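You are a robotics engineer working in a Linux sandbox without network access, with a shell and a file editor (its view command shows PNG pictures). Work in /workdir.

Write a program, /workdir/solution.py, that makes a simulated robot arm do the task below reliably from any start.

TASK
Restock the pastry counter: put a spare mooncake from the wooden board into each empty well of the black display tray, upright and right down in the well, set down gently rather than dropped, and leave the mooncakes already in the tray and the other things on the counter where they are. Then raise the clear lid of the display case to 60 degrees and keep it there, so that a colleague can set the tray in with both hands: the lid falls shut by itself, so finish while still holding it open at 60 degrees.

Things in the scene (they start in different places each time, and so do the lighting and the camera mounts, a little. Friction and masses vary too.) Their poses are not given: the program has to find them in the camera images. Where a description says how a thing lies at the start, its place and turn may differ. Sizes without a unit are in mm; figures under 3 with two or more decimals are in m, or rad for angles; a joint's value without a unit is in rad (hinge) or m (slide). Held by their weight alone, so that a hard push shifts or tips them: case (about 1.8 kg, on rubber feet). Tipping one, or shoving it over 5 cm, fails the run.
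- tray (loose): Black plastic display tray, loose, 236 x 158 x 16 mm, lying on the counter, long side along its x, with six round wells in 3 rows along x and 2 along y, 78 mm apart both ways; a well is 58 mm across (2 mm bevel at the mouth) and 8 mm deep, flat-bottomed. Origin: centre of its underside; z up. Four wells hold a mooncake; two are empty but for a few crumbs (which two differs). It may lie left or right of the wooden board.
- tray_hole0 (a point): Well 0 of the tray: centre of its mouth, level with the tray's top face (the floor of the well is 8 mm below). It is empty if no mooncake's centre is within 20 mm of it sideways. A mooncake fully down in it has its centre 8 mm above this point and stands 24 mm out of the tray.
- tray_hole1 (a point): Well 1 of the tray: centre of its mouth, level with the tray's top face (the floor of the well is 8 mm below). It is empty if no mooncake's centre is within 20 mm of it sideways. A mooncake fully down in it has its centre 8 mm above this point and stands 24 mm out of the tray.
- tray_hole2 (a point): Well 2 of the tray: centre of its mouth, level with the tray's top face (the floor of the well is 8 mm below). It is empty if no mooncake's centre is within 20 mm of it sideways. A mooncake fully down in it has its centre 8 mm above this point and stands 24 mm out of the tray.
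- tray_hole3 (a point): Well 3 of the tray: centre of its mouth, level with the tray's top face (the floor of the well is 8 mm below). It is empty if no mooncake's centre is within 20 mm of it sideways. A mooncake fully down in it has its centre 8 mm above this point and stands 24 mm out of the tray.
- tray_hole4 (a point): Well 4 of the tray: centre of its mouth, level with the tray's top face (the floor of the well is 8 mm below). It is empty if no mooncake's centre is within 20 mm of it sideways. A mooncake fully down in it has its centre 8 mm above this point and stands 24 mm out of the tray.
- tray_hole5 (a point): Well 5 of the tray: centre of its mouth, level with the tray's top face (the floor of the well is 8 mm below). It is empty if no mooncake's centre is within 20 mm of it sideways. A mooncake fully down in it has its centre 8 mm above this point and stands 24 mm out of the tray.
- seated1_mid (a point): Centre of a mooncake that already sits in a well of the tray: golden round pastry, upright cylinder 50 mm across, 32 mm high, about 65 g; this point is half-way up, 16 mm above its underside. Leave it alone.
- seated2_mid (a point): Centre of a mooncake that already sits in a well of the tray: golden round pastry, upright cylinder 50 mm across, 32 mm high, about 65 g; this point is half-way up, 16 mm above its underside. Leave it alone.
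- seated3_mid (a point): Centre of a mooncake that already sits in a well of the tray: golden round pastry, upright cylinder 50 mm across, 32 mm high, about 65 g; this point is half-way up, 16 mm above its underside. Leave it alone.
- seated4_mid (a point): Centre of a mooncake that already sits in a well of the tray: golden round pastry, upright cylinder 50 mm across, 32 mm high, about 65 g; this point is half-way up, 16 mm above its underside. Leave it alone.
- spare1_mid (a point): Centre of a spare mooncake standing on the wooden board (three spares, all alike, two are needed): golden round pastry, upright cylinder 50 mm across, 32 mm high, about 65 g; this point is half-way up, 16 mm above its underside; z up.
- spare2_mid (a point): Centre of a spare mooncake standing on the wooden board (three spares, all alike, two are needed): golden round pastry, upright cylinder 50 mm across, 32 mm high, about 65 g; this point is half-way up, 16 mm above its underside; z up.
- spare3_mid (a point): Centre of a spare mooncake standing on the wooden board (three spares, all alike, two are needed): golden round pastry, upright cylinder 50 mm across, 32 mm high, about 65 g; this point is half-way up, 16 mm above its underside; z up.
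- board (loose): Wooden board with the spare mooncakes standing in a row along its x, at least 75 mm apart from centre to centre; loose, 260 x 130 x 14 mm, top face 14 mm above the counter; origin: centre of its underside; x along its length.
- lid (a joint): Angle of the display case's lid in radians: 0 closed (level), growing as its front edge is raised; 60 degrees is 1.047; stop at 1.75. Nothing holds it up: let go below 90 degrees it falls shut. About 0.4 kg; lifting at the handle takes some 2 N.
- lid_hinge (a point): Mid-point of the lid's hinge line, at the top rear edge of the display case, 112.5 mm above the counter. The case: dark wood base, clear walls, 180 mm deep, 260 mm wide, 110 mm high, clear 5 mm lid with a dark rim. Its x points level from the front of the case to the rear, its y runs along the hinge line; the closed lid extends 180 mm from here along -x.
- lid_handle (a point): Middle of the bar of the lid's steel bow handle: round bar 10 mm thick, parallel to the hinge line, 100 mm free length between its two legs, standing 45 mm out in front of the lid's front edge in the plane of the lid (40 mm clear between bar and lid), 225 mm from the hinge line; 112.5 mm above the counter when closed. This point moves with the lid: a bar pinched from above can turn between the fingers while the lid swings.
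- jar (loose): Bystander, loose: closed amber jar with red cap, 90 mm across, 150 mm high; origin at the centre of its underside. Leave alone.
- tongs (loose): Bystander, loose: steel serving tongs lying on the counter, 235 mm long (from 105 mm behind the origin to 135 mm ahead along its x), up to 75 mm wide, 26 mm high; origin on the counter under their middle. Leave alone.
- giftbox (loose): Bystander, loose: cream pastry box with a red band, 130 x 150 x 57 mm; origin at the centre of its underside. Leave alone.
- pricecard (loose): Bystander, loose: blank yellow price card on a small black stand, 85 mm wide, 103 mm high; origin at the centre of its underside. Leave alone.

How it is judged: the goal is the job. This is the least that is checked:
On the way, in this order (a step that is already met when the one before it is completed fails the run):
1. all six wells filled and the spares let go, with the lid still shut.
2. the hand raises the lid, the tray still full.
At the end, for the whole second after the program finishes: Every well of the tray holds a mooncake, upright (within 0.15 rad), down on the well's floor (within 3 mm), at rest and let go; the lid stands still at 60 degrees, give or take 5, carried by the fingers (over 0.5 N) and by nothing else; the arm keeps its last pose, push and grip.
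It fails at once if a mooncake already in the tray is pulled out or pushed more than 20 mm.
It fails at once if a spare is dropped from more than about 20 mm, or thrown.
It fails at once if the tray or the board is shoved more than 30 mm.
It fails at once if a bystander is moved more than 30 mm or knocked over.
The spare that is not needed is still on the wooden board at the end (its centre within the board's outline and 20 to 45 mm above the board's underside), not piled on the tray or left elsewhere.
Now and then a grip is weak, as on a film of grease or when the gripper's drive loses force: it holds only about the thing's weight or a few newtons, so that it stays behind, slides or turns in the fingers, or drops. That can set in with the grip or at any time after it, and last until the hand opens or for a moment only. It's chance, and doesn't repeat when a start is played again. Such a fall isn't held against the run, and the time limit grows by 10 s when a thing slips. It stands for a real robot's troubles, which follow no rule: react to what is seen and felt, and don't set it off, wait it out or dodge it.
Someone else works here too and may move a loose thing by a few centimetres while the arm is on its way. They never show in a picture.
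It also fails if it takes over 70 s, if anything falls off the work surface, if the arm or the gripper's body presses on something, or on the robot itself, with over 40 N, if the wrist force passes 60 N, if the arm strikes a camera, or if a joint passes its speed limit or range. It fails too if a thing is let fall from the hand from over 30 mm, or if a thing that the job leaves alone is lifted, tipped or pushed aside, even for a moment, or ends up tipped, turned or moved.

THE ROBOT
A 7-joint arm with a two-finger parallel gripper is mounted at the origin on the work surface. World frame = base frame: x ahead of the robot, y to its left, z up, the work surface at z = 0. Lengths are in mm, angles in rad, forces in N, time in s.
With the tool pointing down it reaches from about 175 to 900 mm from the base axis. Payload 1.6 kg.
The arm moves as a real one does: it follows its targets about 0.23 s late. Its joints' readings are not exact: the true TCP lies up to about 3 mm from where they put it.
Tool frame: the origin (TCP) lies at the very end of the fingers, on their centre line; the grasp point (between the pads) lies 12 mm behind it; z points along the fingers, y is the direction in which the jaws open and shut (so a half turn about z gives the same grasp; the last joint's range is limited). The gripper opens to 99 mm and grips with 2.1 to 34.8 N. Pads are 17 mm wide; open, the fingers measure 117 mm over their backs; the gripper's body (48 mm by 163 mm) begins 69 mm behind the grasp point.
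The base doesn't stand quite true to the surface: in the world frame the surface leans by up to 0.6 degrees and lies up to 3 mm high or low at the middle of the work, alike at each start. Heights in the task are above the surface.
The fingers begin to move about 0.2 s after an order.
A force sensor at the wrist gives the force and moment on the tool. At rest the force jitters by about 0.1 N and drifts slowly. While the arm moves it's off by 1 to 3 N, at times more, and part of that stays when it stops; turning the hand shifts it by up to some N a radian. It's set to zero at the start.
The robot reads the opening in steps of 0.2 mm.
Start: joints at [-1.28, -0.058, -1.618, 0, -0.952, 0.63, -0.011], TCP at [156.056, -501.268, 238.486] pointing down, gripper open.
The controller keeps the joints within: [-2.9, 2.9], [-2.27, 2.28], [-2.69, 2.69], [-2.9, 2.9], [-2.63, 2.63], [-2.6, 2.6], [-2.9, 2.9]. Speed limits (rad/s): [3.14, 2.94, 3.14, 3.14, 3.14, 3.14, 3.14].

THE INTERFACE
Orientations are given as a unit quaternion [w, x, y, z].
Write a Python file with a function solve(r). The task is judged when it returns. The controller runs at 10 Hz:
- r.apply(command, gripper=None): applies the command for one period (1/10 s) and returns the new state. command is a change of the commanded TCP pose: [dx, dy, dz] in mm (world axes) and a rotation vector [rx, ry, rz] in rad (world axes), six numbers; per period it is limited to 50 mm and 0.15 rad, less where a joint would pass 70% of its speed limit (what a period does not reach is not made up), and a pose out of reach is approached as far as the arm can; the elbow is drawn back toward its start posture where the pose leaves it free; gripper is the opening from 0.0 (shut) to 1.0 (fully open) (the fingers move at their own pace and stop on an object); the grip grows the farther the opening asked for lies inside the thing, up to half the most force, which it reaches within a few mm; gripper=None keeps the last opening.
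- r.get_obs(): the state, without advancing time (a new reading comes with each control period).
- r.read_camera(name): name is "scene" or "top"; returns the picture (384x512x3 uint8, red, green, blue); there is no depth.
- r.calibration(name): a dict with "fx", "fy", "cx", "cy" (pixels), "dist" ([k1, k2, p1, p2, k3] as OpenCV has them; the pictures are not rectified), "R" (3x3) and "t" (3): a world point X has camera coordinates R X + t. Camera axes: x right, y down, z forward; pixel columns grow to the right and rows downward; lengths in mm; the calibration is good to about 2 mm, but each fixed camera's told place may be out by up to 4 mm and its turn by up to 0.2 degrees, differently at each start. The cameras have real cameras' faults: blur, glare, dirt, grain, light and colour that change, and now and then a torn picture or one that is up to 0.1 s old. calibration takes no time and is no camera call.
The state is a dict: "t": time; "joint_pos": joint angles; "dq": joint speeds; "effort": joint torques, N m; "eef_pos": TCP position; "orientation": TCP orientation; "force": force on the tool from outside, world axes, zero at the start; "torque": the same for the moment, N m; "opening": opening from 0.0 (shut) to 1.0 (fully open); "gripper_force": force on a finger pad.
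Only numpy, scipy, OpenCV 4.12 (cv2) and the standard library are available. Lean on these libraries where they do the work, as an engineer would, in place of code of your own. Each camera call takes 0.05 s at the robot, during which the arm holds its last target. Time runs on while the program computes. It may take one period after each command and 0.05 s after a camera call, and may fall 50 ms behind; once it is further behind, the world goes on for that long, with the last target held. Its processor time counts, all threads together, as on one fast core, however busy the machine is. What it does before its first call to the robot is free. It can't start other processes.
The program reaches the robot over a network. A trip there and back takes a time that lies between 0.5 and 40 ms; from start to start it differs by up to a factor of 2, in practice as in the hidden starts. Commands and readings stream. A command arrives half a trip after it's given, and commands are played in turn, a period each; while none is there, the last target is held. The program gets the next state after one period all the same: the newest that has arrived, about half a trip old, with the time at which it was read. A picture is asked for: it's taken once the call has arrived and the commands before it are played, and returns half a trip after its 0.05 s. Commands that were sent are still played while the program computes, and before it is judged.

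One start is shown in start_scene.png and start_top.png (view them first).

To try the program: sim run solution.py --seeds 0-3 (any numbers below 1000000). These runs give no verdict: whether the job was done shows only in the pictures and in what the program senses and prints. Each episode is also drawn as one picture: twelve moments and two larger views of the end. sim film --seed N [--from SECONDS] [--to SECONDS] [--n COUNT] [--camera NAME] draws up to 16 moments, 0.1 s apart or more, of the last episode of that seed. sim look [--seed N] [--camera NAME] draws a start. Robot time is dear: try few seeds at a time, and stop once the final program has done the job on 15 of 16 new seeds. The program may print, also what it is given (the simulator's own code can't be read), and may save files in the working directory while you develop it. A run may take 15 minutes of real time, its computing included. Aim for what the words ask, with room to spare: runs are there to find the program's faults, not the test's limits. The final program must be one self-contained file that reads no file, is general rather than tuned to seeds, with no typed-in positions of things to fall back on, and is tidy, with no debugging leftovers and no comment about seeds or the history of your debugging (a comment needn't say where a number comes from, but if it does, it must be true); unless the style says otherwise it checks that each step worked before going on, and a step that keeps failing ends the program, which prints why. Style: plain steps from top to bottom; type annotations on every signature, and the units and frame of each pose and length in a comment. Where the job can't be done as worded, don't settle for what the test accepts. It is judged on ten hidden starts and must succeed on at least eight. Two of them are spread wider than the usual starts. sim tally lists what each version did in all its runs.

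View /workdir/start_scene.png

View /workdir/start_top.png

```bash
cd /workdir; ls -la; sim --help; sim run --help; sim look --help; sim film --help; nproc; python3 -c "import cv2,scipy,sys;print(cv2.__version__,scipy.__version__,sys.version)"
```

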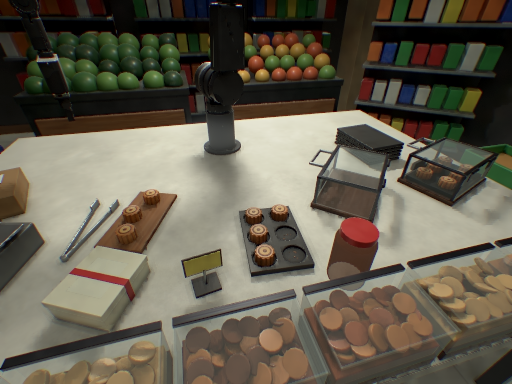

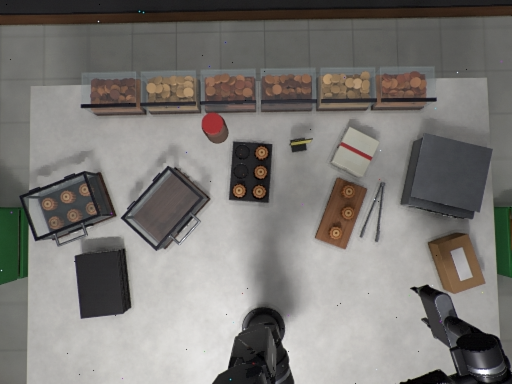

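```text
total 504
drwxr-xr-x  3 agent agent   4096 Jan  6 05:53 .
drwxr-xr-x 23 root  root    4096 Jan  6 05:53 ..
drwxr-xr-x  2 agent agent   4096 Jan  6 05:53 pics
-rw-r--r--  1 agent agent 259660 Jan  1  1970 start_scene.png
-rw-r--r--  1 agent agent 239579 Jan  1  1970 start_top.png
usage: sim [-h] {run,look,film,tally} ...

positional arguments:
  {run,look,film,tally}

options:
  -h, --help            show this help message and exit
usage: sim run [-h] [--seeds SEEDS] [--film] program

positional arguments:
  program

options:
  -h, --help     show this help message and exit
  --seeds SEEDS
  --film
usage: sim look [-h] [--seed SEED] [--camera CAMERA]

options:
  -h, --help       show this help message and exit
  --seed SEED
  --camera CAMERA
usage: sim film [-h] [--seed SEED] [--from START] [--to STOP] [--n N]
                [--camera CAMERA]

options:
  -h, --help       show this help message and exit
  --seed SEED
  --from START
  --to STOP
  --n N
  --camera CAMERA
4
4.12.0 1.16.1 3.13.15 (main, Aug  5 2026, 12:25:43) [GCC 15.3.0]
```

```bash
cd /workdir; mkdir -p data; sim look --seed 1; sim look --seed 2 --camera top; ls pics; cat > cap.py <<'E'
import numpy as np, pickle, time
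def solve(r):
    d={'obs':r.get_obs()}
    for c in ('scene','top'):
        d[c+'_cal']=r.calibration(c)
        d[c]=[r.read_camera(c) for i in range(4)]
    print(d['obs'],d['scene_cal'],d['top_cal'])
    pickle.dump(d,open('/workdir/data/cap_%d.pkl'%time.time_ns(),'wb'))
E
sim run cap.py --seeds 0-1; ls -la data pics; sim tally
```

```text
picture: /workdir/pics/look_1.png
picture: /workdir/pics/look_2.png
look_1.png
look_2.png
seed 0: ran (2.01 s)
  peaks (forces smoothed over 0.04 s; joint_speed as a share of its limit): {'wrist_N': 0.02, 'joint_speed': 0.0}
  printed:
    {'t': 0.0, 'joint_pos': array([-1.28032481e+00, -5.76025526e-02, -1.61767557e+00,  6.74749941e-05,
           -9.51951740e-01,  6.29748422e-01, -1.12578156e-02]), 'dq': array([-1.00405370e-03, -4.27735219e-04, -9.45302792e-04, -1.78487112e-04,
            6.90974864e-04,  1.47494650e-03,  6.36479889e-05]), 'effort': array([ 1.16563329e-01, -2.06910652e+01,  2.23499379e+01, -5.34147157e-01,
            1.48501568e+00,  5.02720204e-03,  6.17397197e-03]), 'eef_pos': array([ 156.04743541, -501.19069712,  238.48057765]), 'orientation': array([-5.17846097e-05,  5.92801584e-01,  8.05348541e-01,  8.12661581e-05]), 'force': array([0., 0., 0.]), 'torque': array([-0.00182442, -0.0011801 , -0.00274422]), 'gripper_force': 0.0, 'opening': 1.0005649717514125} {'fx': 263.04, 'fy': 263.04, 'cx': 255.5, 'cy': 191.5, 'dist': array([-0.0076,  0.0103,  0.    ,  0.    ,  0.    ]), 'R': array([[ 2.24853976e-01,  9.74392423e-01,  3.07905547e-04],
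           [ 5.67621754e-01, -1.30729392e-01, -8.12844001e-01],
           [-7.91988784e-01,  1.82945980e-01, -5.82481360e-01]]), 't': array([-105.19073318, -235.39048253, 1244.32687242])} {'fx': 312.56, 'fy': 312.12, 'cx': 259.212, 'cy': 193.892, 'dist': array([-0.05513,  0.06234, -0.00062,  0.00087, -0.02063]), 'R': array([[ 0.01254878, -0.99991408,  0.00378975],
           [-0.99818986, -0.0127499 , -0.05877451],
           [ 0.05881778, -0.00304534, -0.99826409]]), 't': array([ -17.35903849,  546.46648225, 1216.69346227])}
seed 1: ran (1.96 s)
  peaks (forces smoothed over 0.04 s; joint_speed as a share of its limit): {'wrist_N': 0.02, 'joint_speed': 0.0}
  printed:
    {'t': 0.0, 'joint_pos': array([-1.28029776e+00, -5.75777627e-02, -1.61771330e+00,  4.05498252e-05,
           -9.51944099e-01,  6.29819970e-01, -1.13112816e-02]), 'dq': array([-8.55105018e-04, -4.94588931e-05,  9.98022073e-04,  7.02685995e-04,
            8.18833418e-04,  7.01786552e-04,  3.55465609e-04]), 'effort': array([ 1.17467734e-01, -2.06843355e+01,  2.23531731e+01, -5.26136288e-01,
            1.49101034e+00,  7.61185058e-03,  6.06860410e-03]), 'eef_pos': array([ 156.04066875, -501.15667931,  238.44778578]), 'orientation': array([-1.10366038e-04,  5.92769274e-01,  8.05372313e-01,  1.08558515e-04]), 'force': array([0., 0., 0.]), 'torque': array([ 0.00270802, -0.00619583,  0.0018331 ]), 'gripper_force': 0.0, 'opening': 1.0005649717514125} {'fx': 263.04, 'fy': 263.04, 'cx': 255.5, 'cy': 191.5, 'dist': array([-0.0076,  0.0103,  0.    ,  0.    ,  0.    ]), 'R': array([[ 0.22078728,  0.97508163, -0.02165142],
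           [ 0.59986692, -0.15326459, -0.78528316],
           [-0.76903358,  0.16039256, -0.61875809]]), 't': array([-104.65453356, -275.51331651, 1219.29180332])} {'fx': 312.56, 'fy': 312.12, 'cx': 259.212, 'cy': 193.892, 'dist': array([-0.05513,  0.06234, -0.00062,  0.00087, -0.02063]), 'R': array([[ 0.01436406, -0.99941968,  0.03088647],
           [-0.99802275, -0.01622065, -0.0607247 ],
           [ 0.06119046, -0.02995314, -0.99767657]]), 't': array([ -31.68032613,  549.86510923, 1198.55521112])}
2 run
data:
total 9232
drwxr-xr-x 2 agent agent    4096 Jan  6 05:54 .
drwxr-xr-x 4 agent agent    4096 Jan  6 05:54 ..
-rw-r--r-- 1 agent agent 4720377 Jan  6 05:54 cap_1799214873605122797.pkl
-rw-r--r-- 1 agent agent 4720377 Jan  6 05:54 cap_1799214875805262691.pkl

pics:
total 588
drwxr-xr-x 2 agent agent   4096 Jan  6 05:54 .
drwxr-xr-x 4 agent agent   4096 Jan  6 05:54 ..
-rw-r--r-- 1 agent agent 263839 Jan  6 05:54 look_1.png
-rw-r--r-- 1 agent agent 324818 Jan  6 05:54 look_2.png
version 1, cap.py: 2 runs, on seeds 0-1; peak wrist force 0 N, highest fall 0 mm, largest shift of a thing to be left alone 0 mm
The program as it stands hasn't run.
```

```bash
cd /workdir; sed -i '/print(d/d' cap.py; sim run cap.py --seeds 2-19 | grep -c ran; cat > common.py <<'E'
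import pickle,glob,numpy as np,cv2
def load(): return [pickle.load(open(f,'rb')) for f in sorted(glob.glob('/workdir/data/cap_*.pkl'))]
E
python3 -c "
from common import *
D=load()
for c in ('top','scene'):
  for k in range(2):
    ims=[d[c][0] for d in D[k*12:k*12+12]]
    ims+= [ims[0]*0]*(12-len(ims))
    cv2.imwrite(f'm_{c}{k}.png',np.vstack([np.hstack(ims[i*4:i*4+4]) for i in range(3)])[...,::-1])
for d in D:
  print([np.round(-d[c+'_cal']['R'].T@d[c+'_cal']['t']) for c in ('top','scene')])
"
```

View /workdir/m_top0.png

View /workdir/m_scene0.png

View /workdir/m_top1.png

```text
18
[array([ 476.,   13., 1230.]), array([1126., -136.,  536.])]
[array([ 474.,   -7., 1247.]), array([1143., -156.,  533.])]
[array([ 472.,  -15., 1229.]), array([1116., -131.,  530.])]
[array([ 501.,  -18., 1263.]), array([1132., -132.,  530.])]
[array([ 479.,   -7., 1262.]), array([1154., -136.,  531.])]
[array([ 492.,  -16., 1255.]), array([1156., -141.,  523.])]
[array([ 471.,   -3., 1227.]), array([1144., -130.,  539.])]
[array([ 461.,   -7., 1238.]), array([1118., -151.,  510.])]
[array([ 475.,    8., 1263.]), array([1141., -118.,  529.])]
[array([ 488.,  -13., 1246.]), array([1115., -137.,  538.])]
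[array([ 471.,  -13., 1251.]), array([1153., -145.,  511.])]
[array([ 484.,    7., 1236.]), array([1155., -127.,  515.])]
[array([ 487.,   -5., 1264.]), array([1125., -141.,  543.])]
[array([ 499.,    3., 1257.]), array([1116., -125.,  512.])]
[array([ 504.,    7., 1238.]), array([1118., -119.,  548.])]
[array([ 504.,  -18., 1256.]), array([1125., -146.,  506.])]
[array([ 463.,   -7., 1228.]), array([1128., -125.,  522.])]
[array([ 480.,   21., 1258.]), array([1125., -136.,  513.])]
[array([ 5.050e+02, -1.000e+00,  1.249e+03]), array([1151., -136.,  539.])]
[array([ 496.,   -6., 1254.]), array([1153., -140.,  525.])]
```

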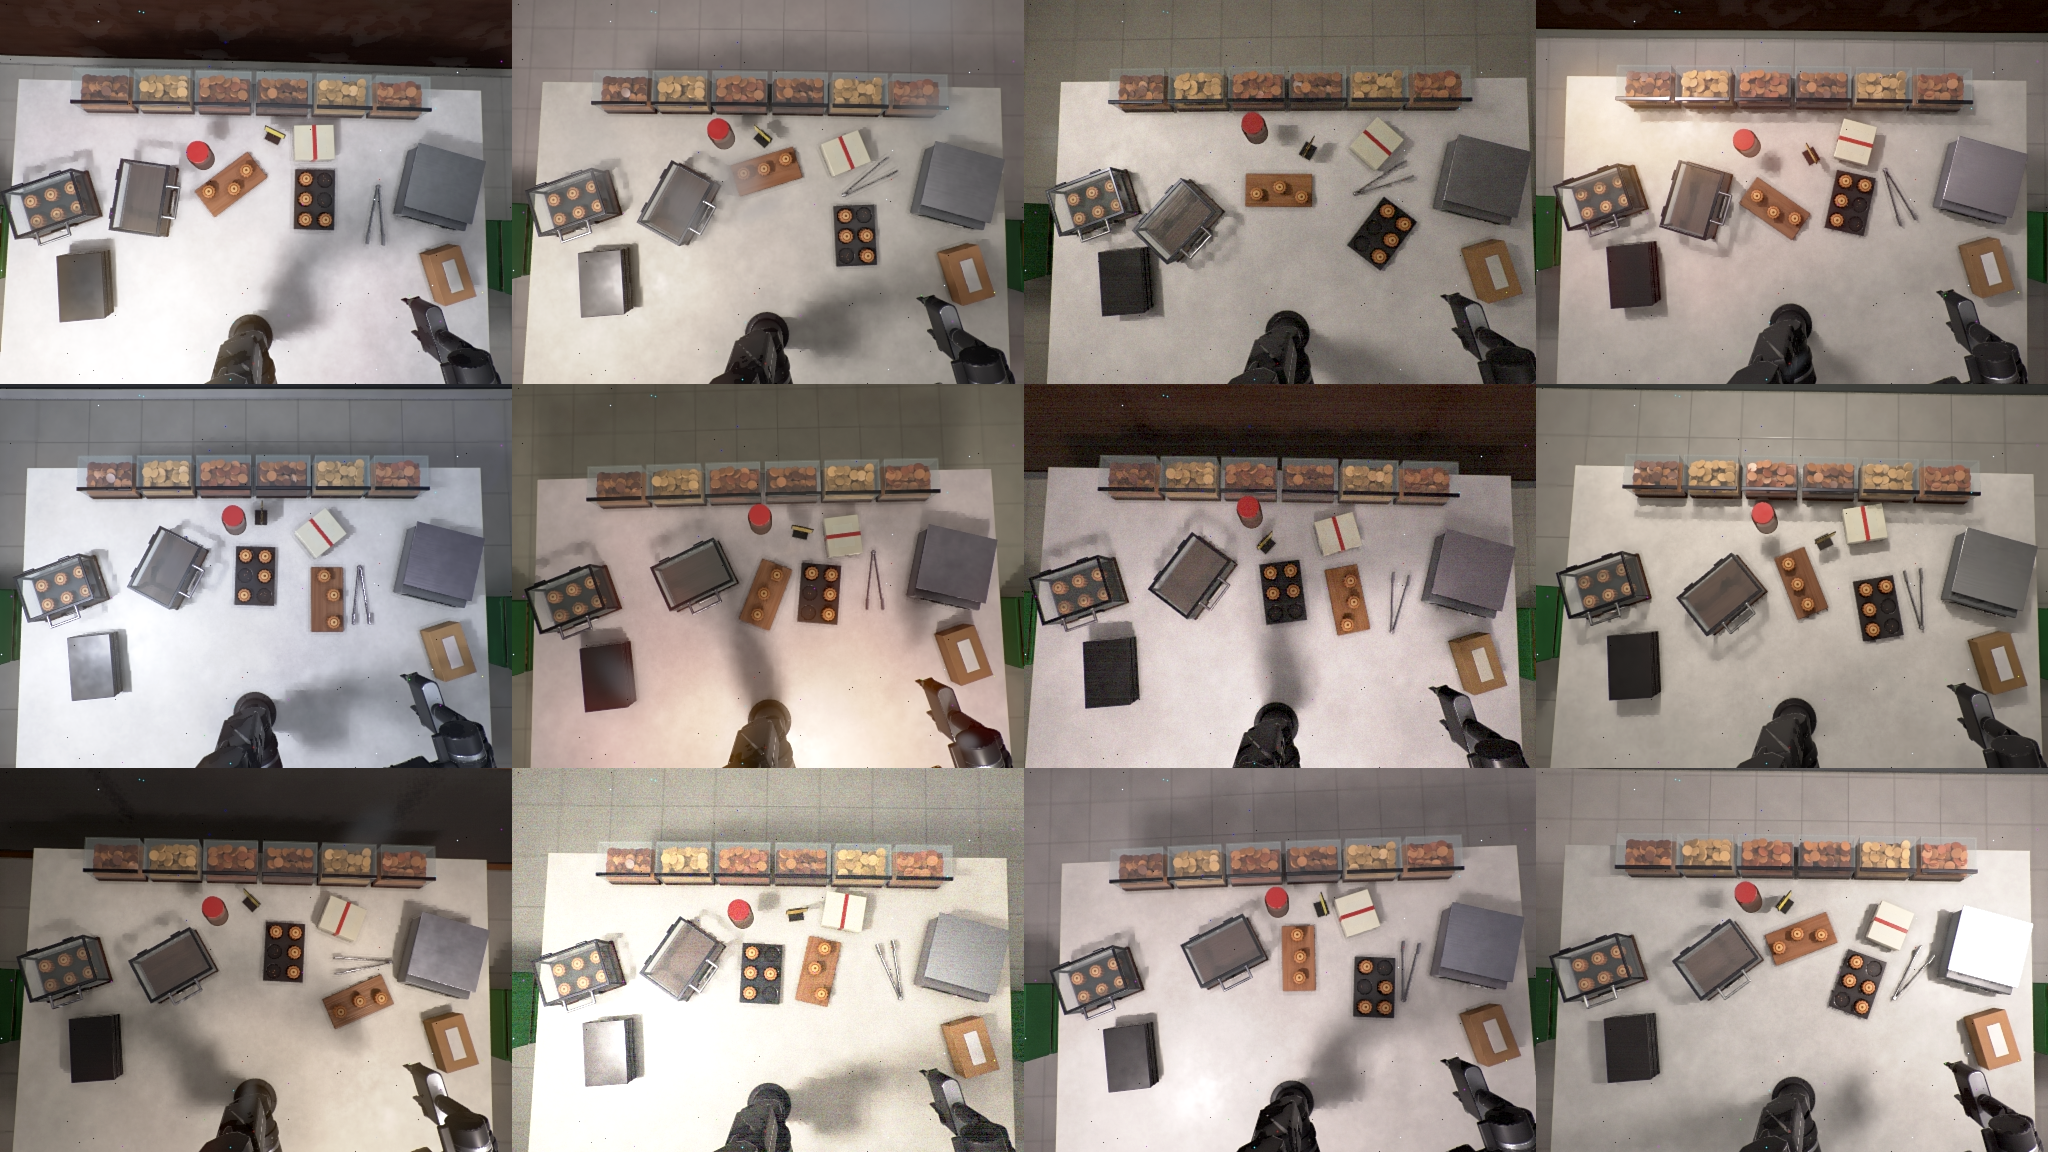

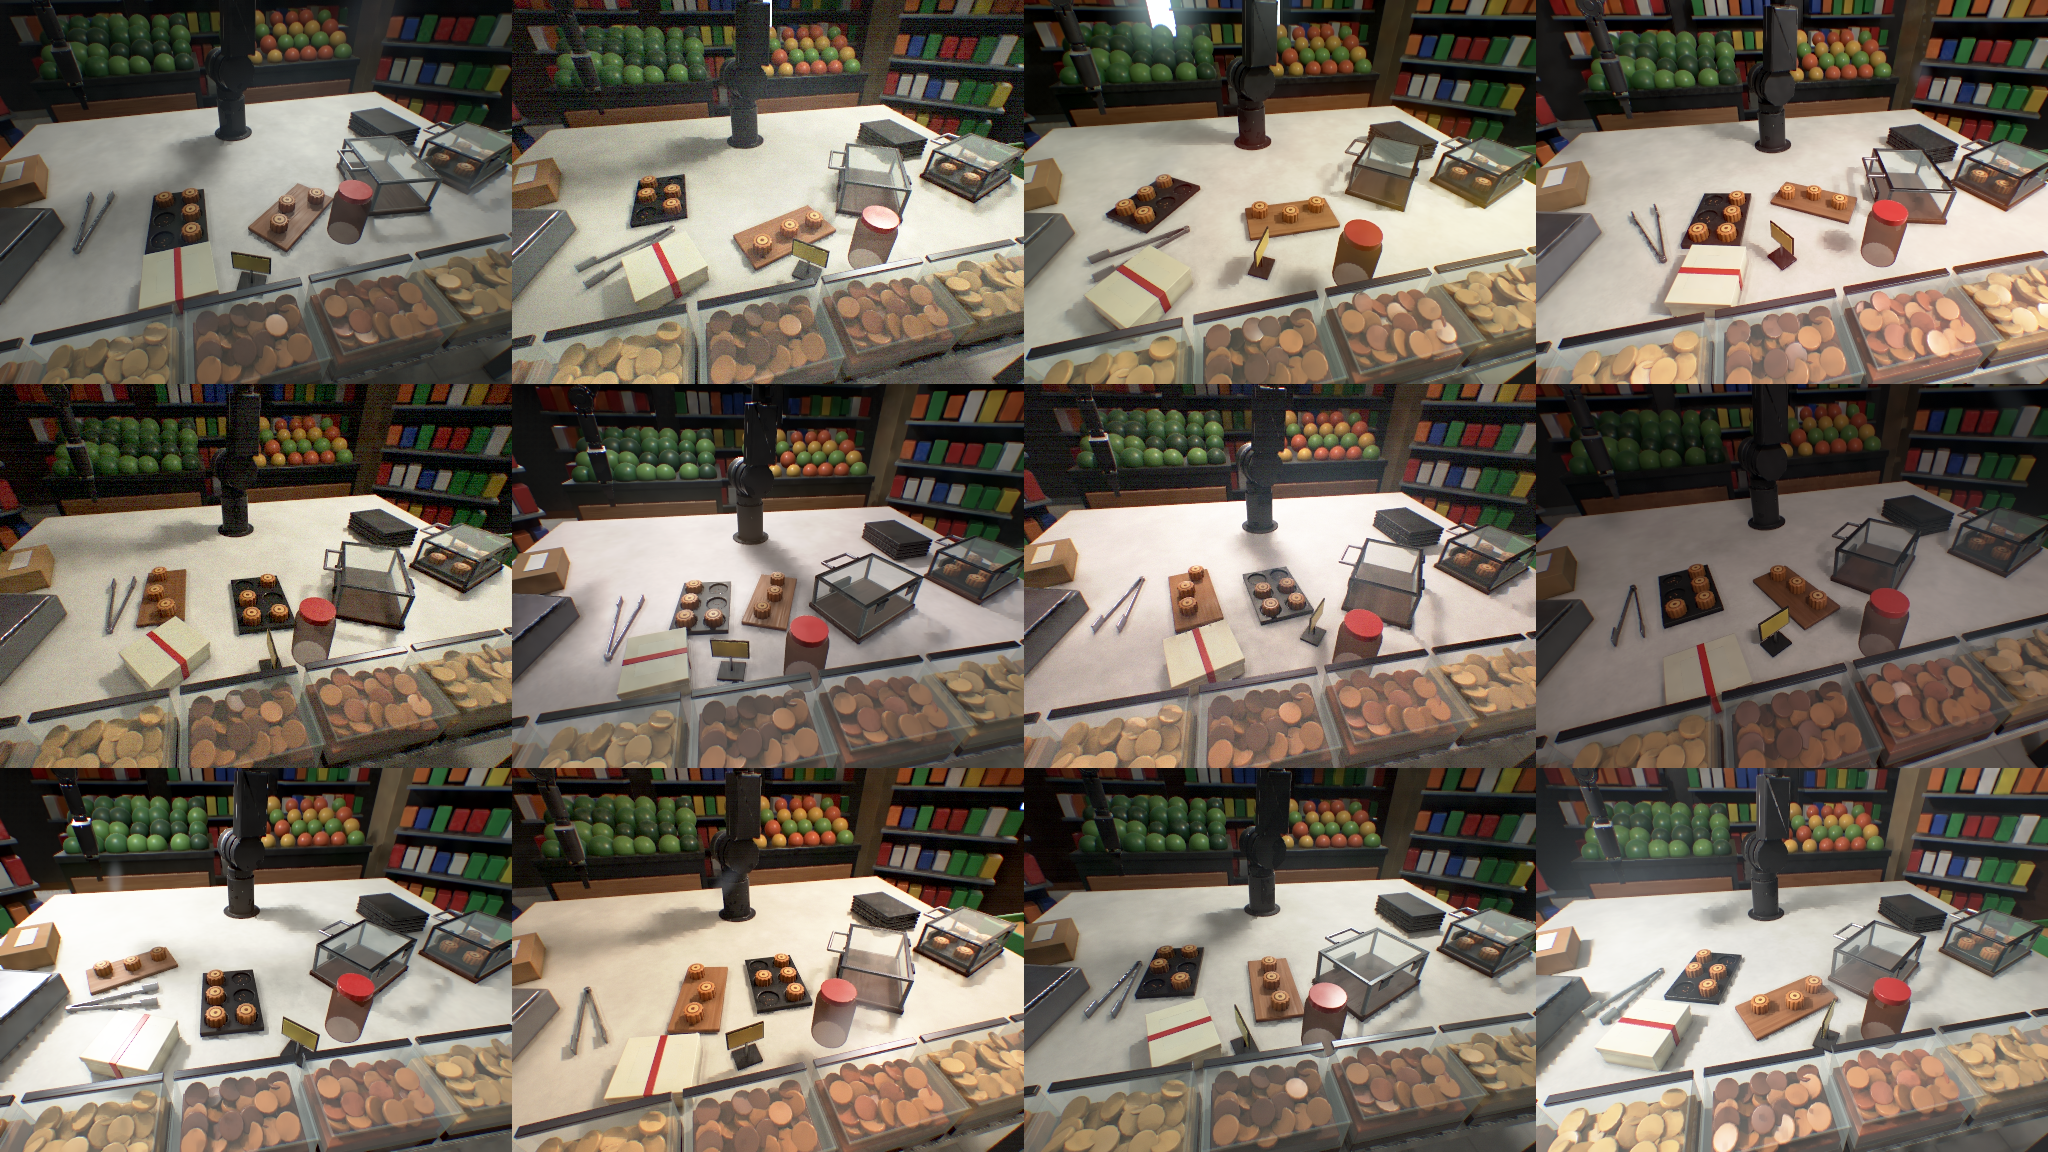

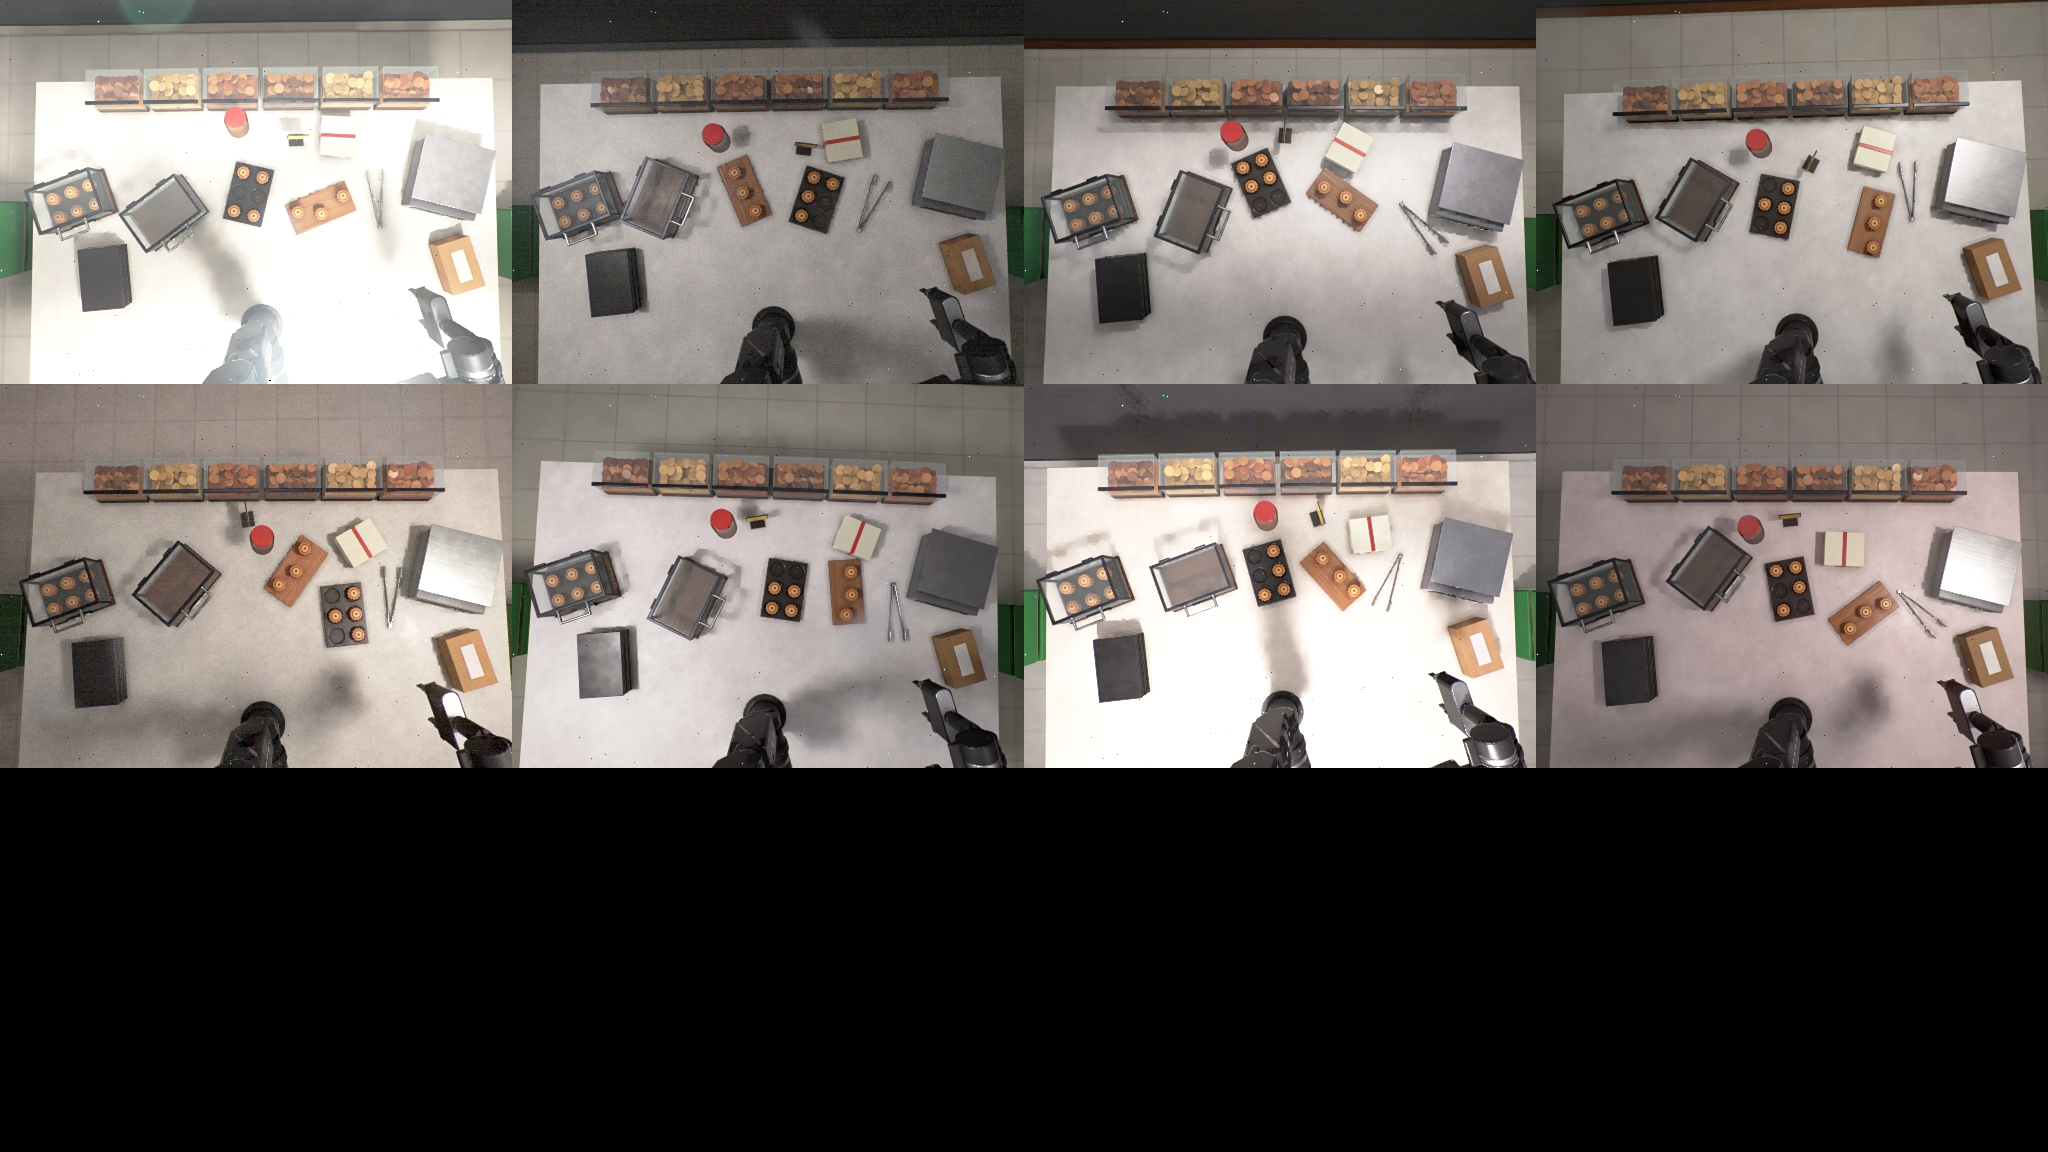

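```bash
cd /workdir; cat >> common.py <<'E'
def proj(cal,P):
    P=np.asarray(P,float); X=P@cal['R'].T+cal['t']; x=X[...,0]/X[...,2]; y=X[...,1]/X[...,2]
    k1,k2,p1,p2,k3=cal['dist']; r2=x*x+y*y; g=1+r2*(k1+r2*(k2+r2*k3))
    return np.stack([cal['fx']*(x*g+2*p1*x*y+p2*(r2+2*x*x))+cal['cx'],cal['fy']*(y*g+p1*(r2+2*y*y)+2*p2*x*y)+cal['cy']],-1)
def rect(im,cal,z,x0=750,x1=200,y0=550,y1=-500,s=1.):
    X,Y=np.meshgrid(np.arange(x0,x1,-s),np.arange(y0,y1,-s),indexing='ij')
    uv=proj(cal,np.stack([X,Y,X*0+z],-1)).astype(np.float32)
    return cv2.remap(im,uv[...,0],uv[...,1],cv2.INTER_CUBIC)
def avg(l): return np.mean(l,0).round().astype(np.uint8)
E
python3 -c "
from common import *
D=load()
o=[]
for i in (0,1,6):
  d=D[i]; o.append(np.hstack([rect(avg(d[c]),d[c+'_cal'],44) for c in ('top','scene')]))
cv2.imwrite('v.png',np.vstack(o)[...,::-1])
o=[]
for i in (0,5,9,12):
  d=D[i]; o.append(np.hstack([rect(avg(d[c]),d[c+'_cal'],112.5,700,200,620,60,.6)[100:-100] for c in ('top','scene')]))
cv2.imwrite('v2.png',np.vstack(o)[...,::-1])
"
```

View /workdir/v.png

View /workdir/v2.png

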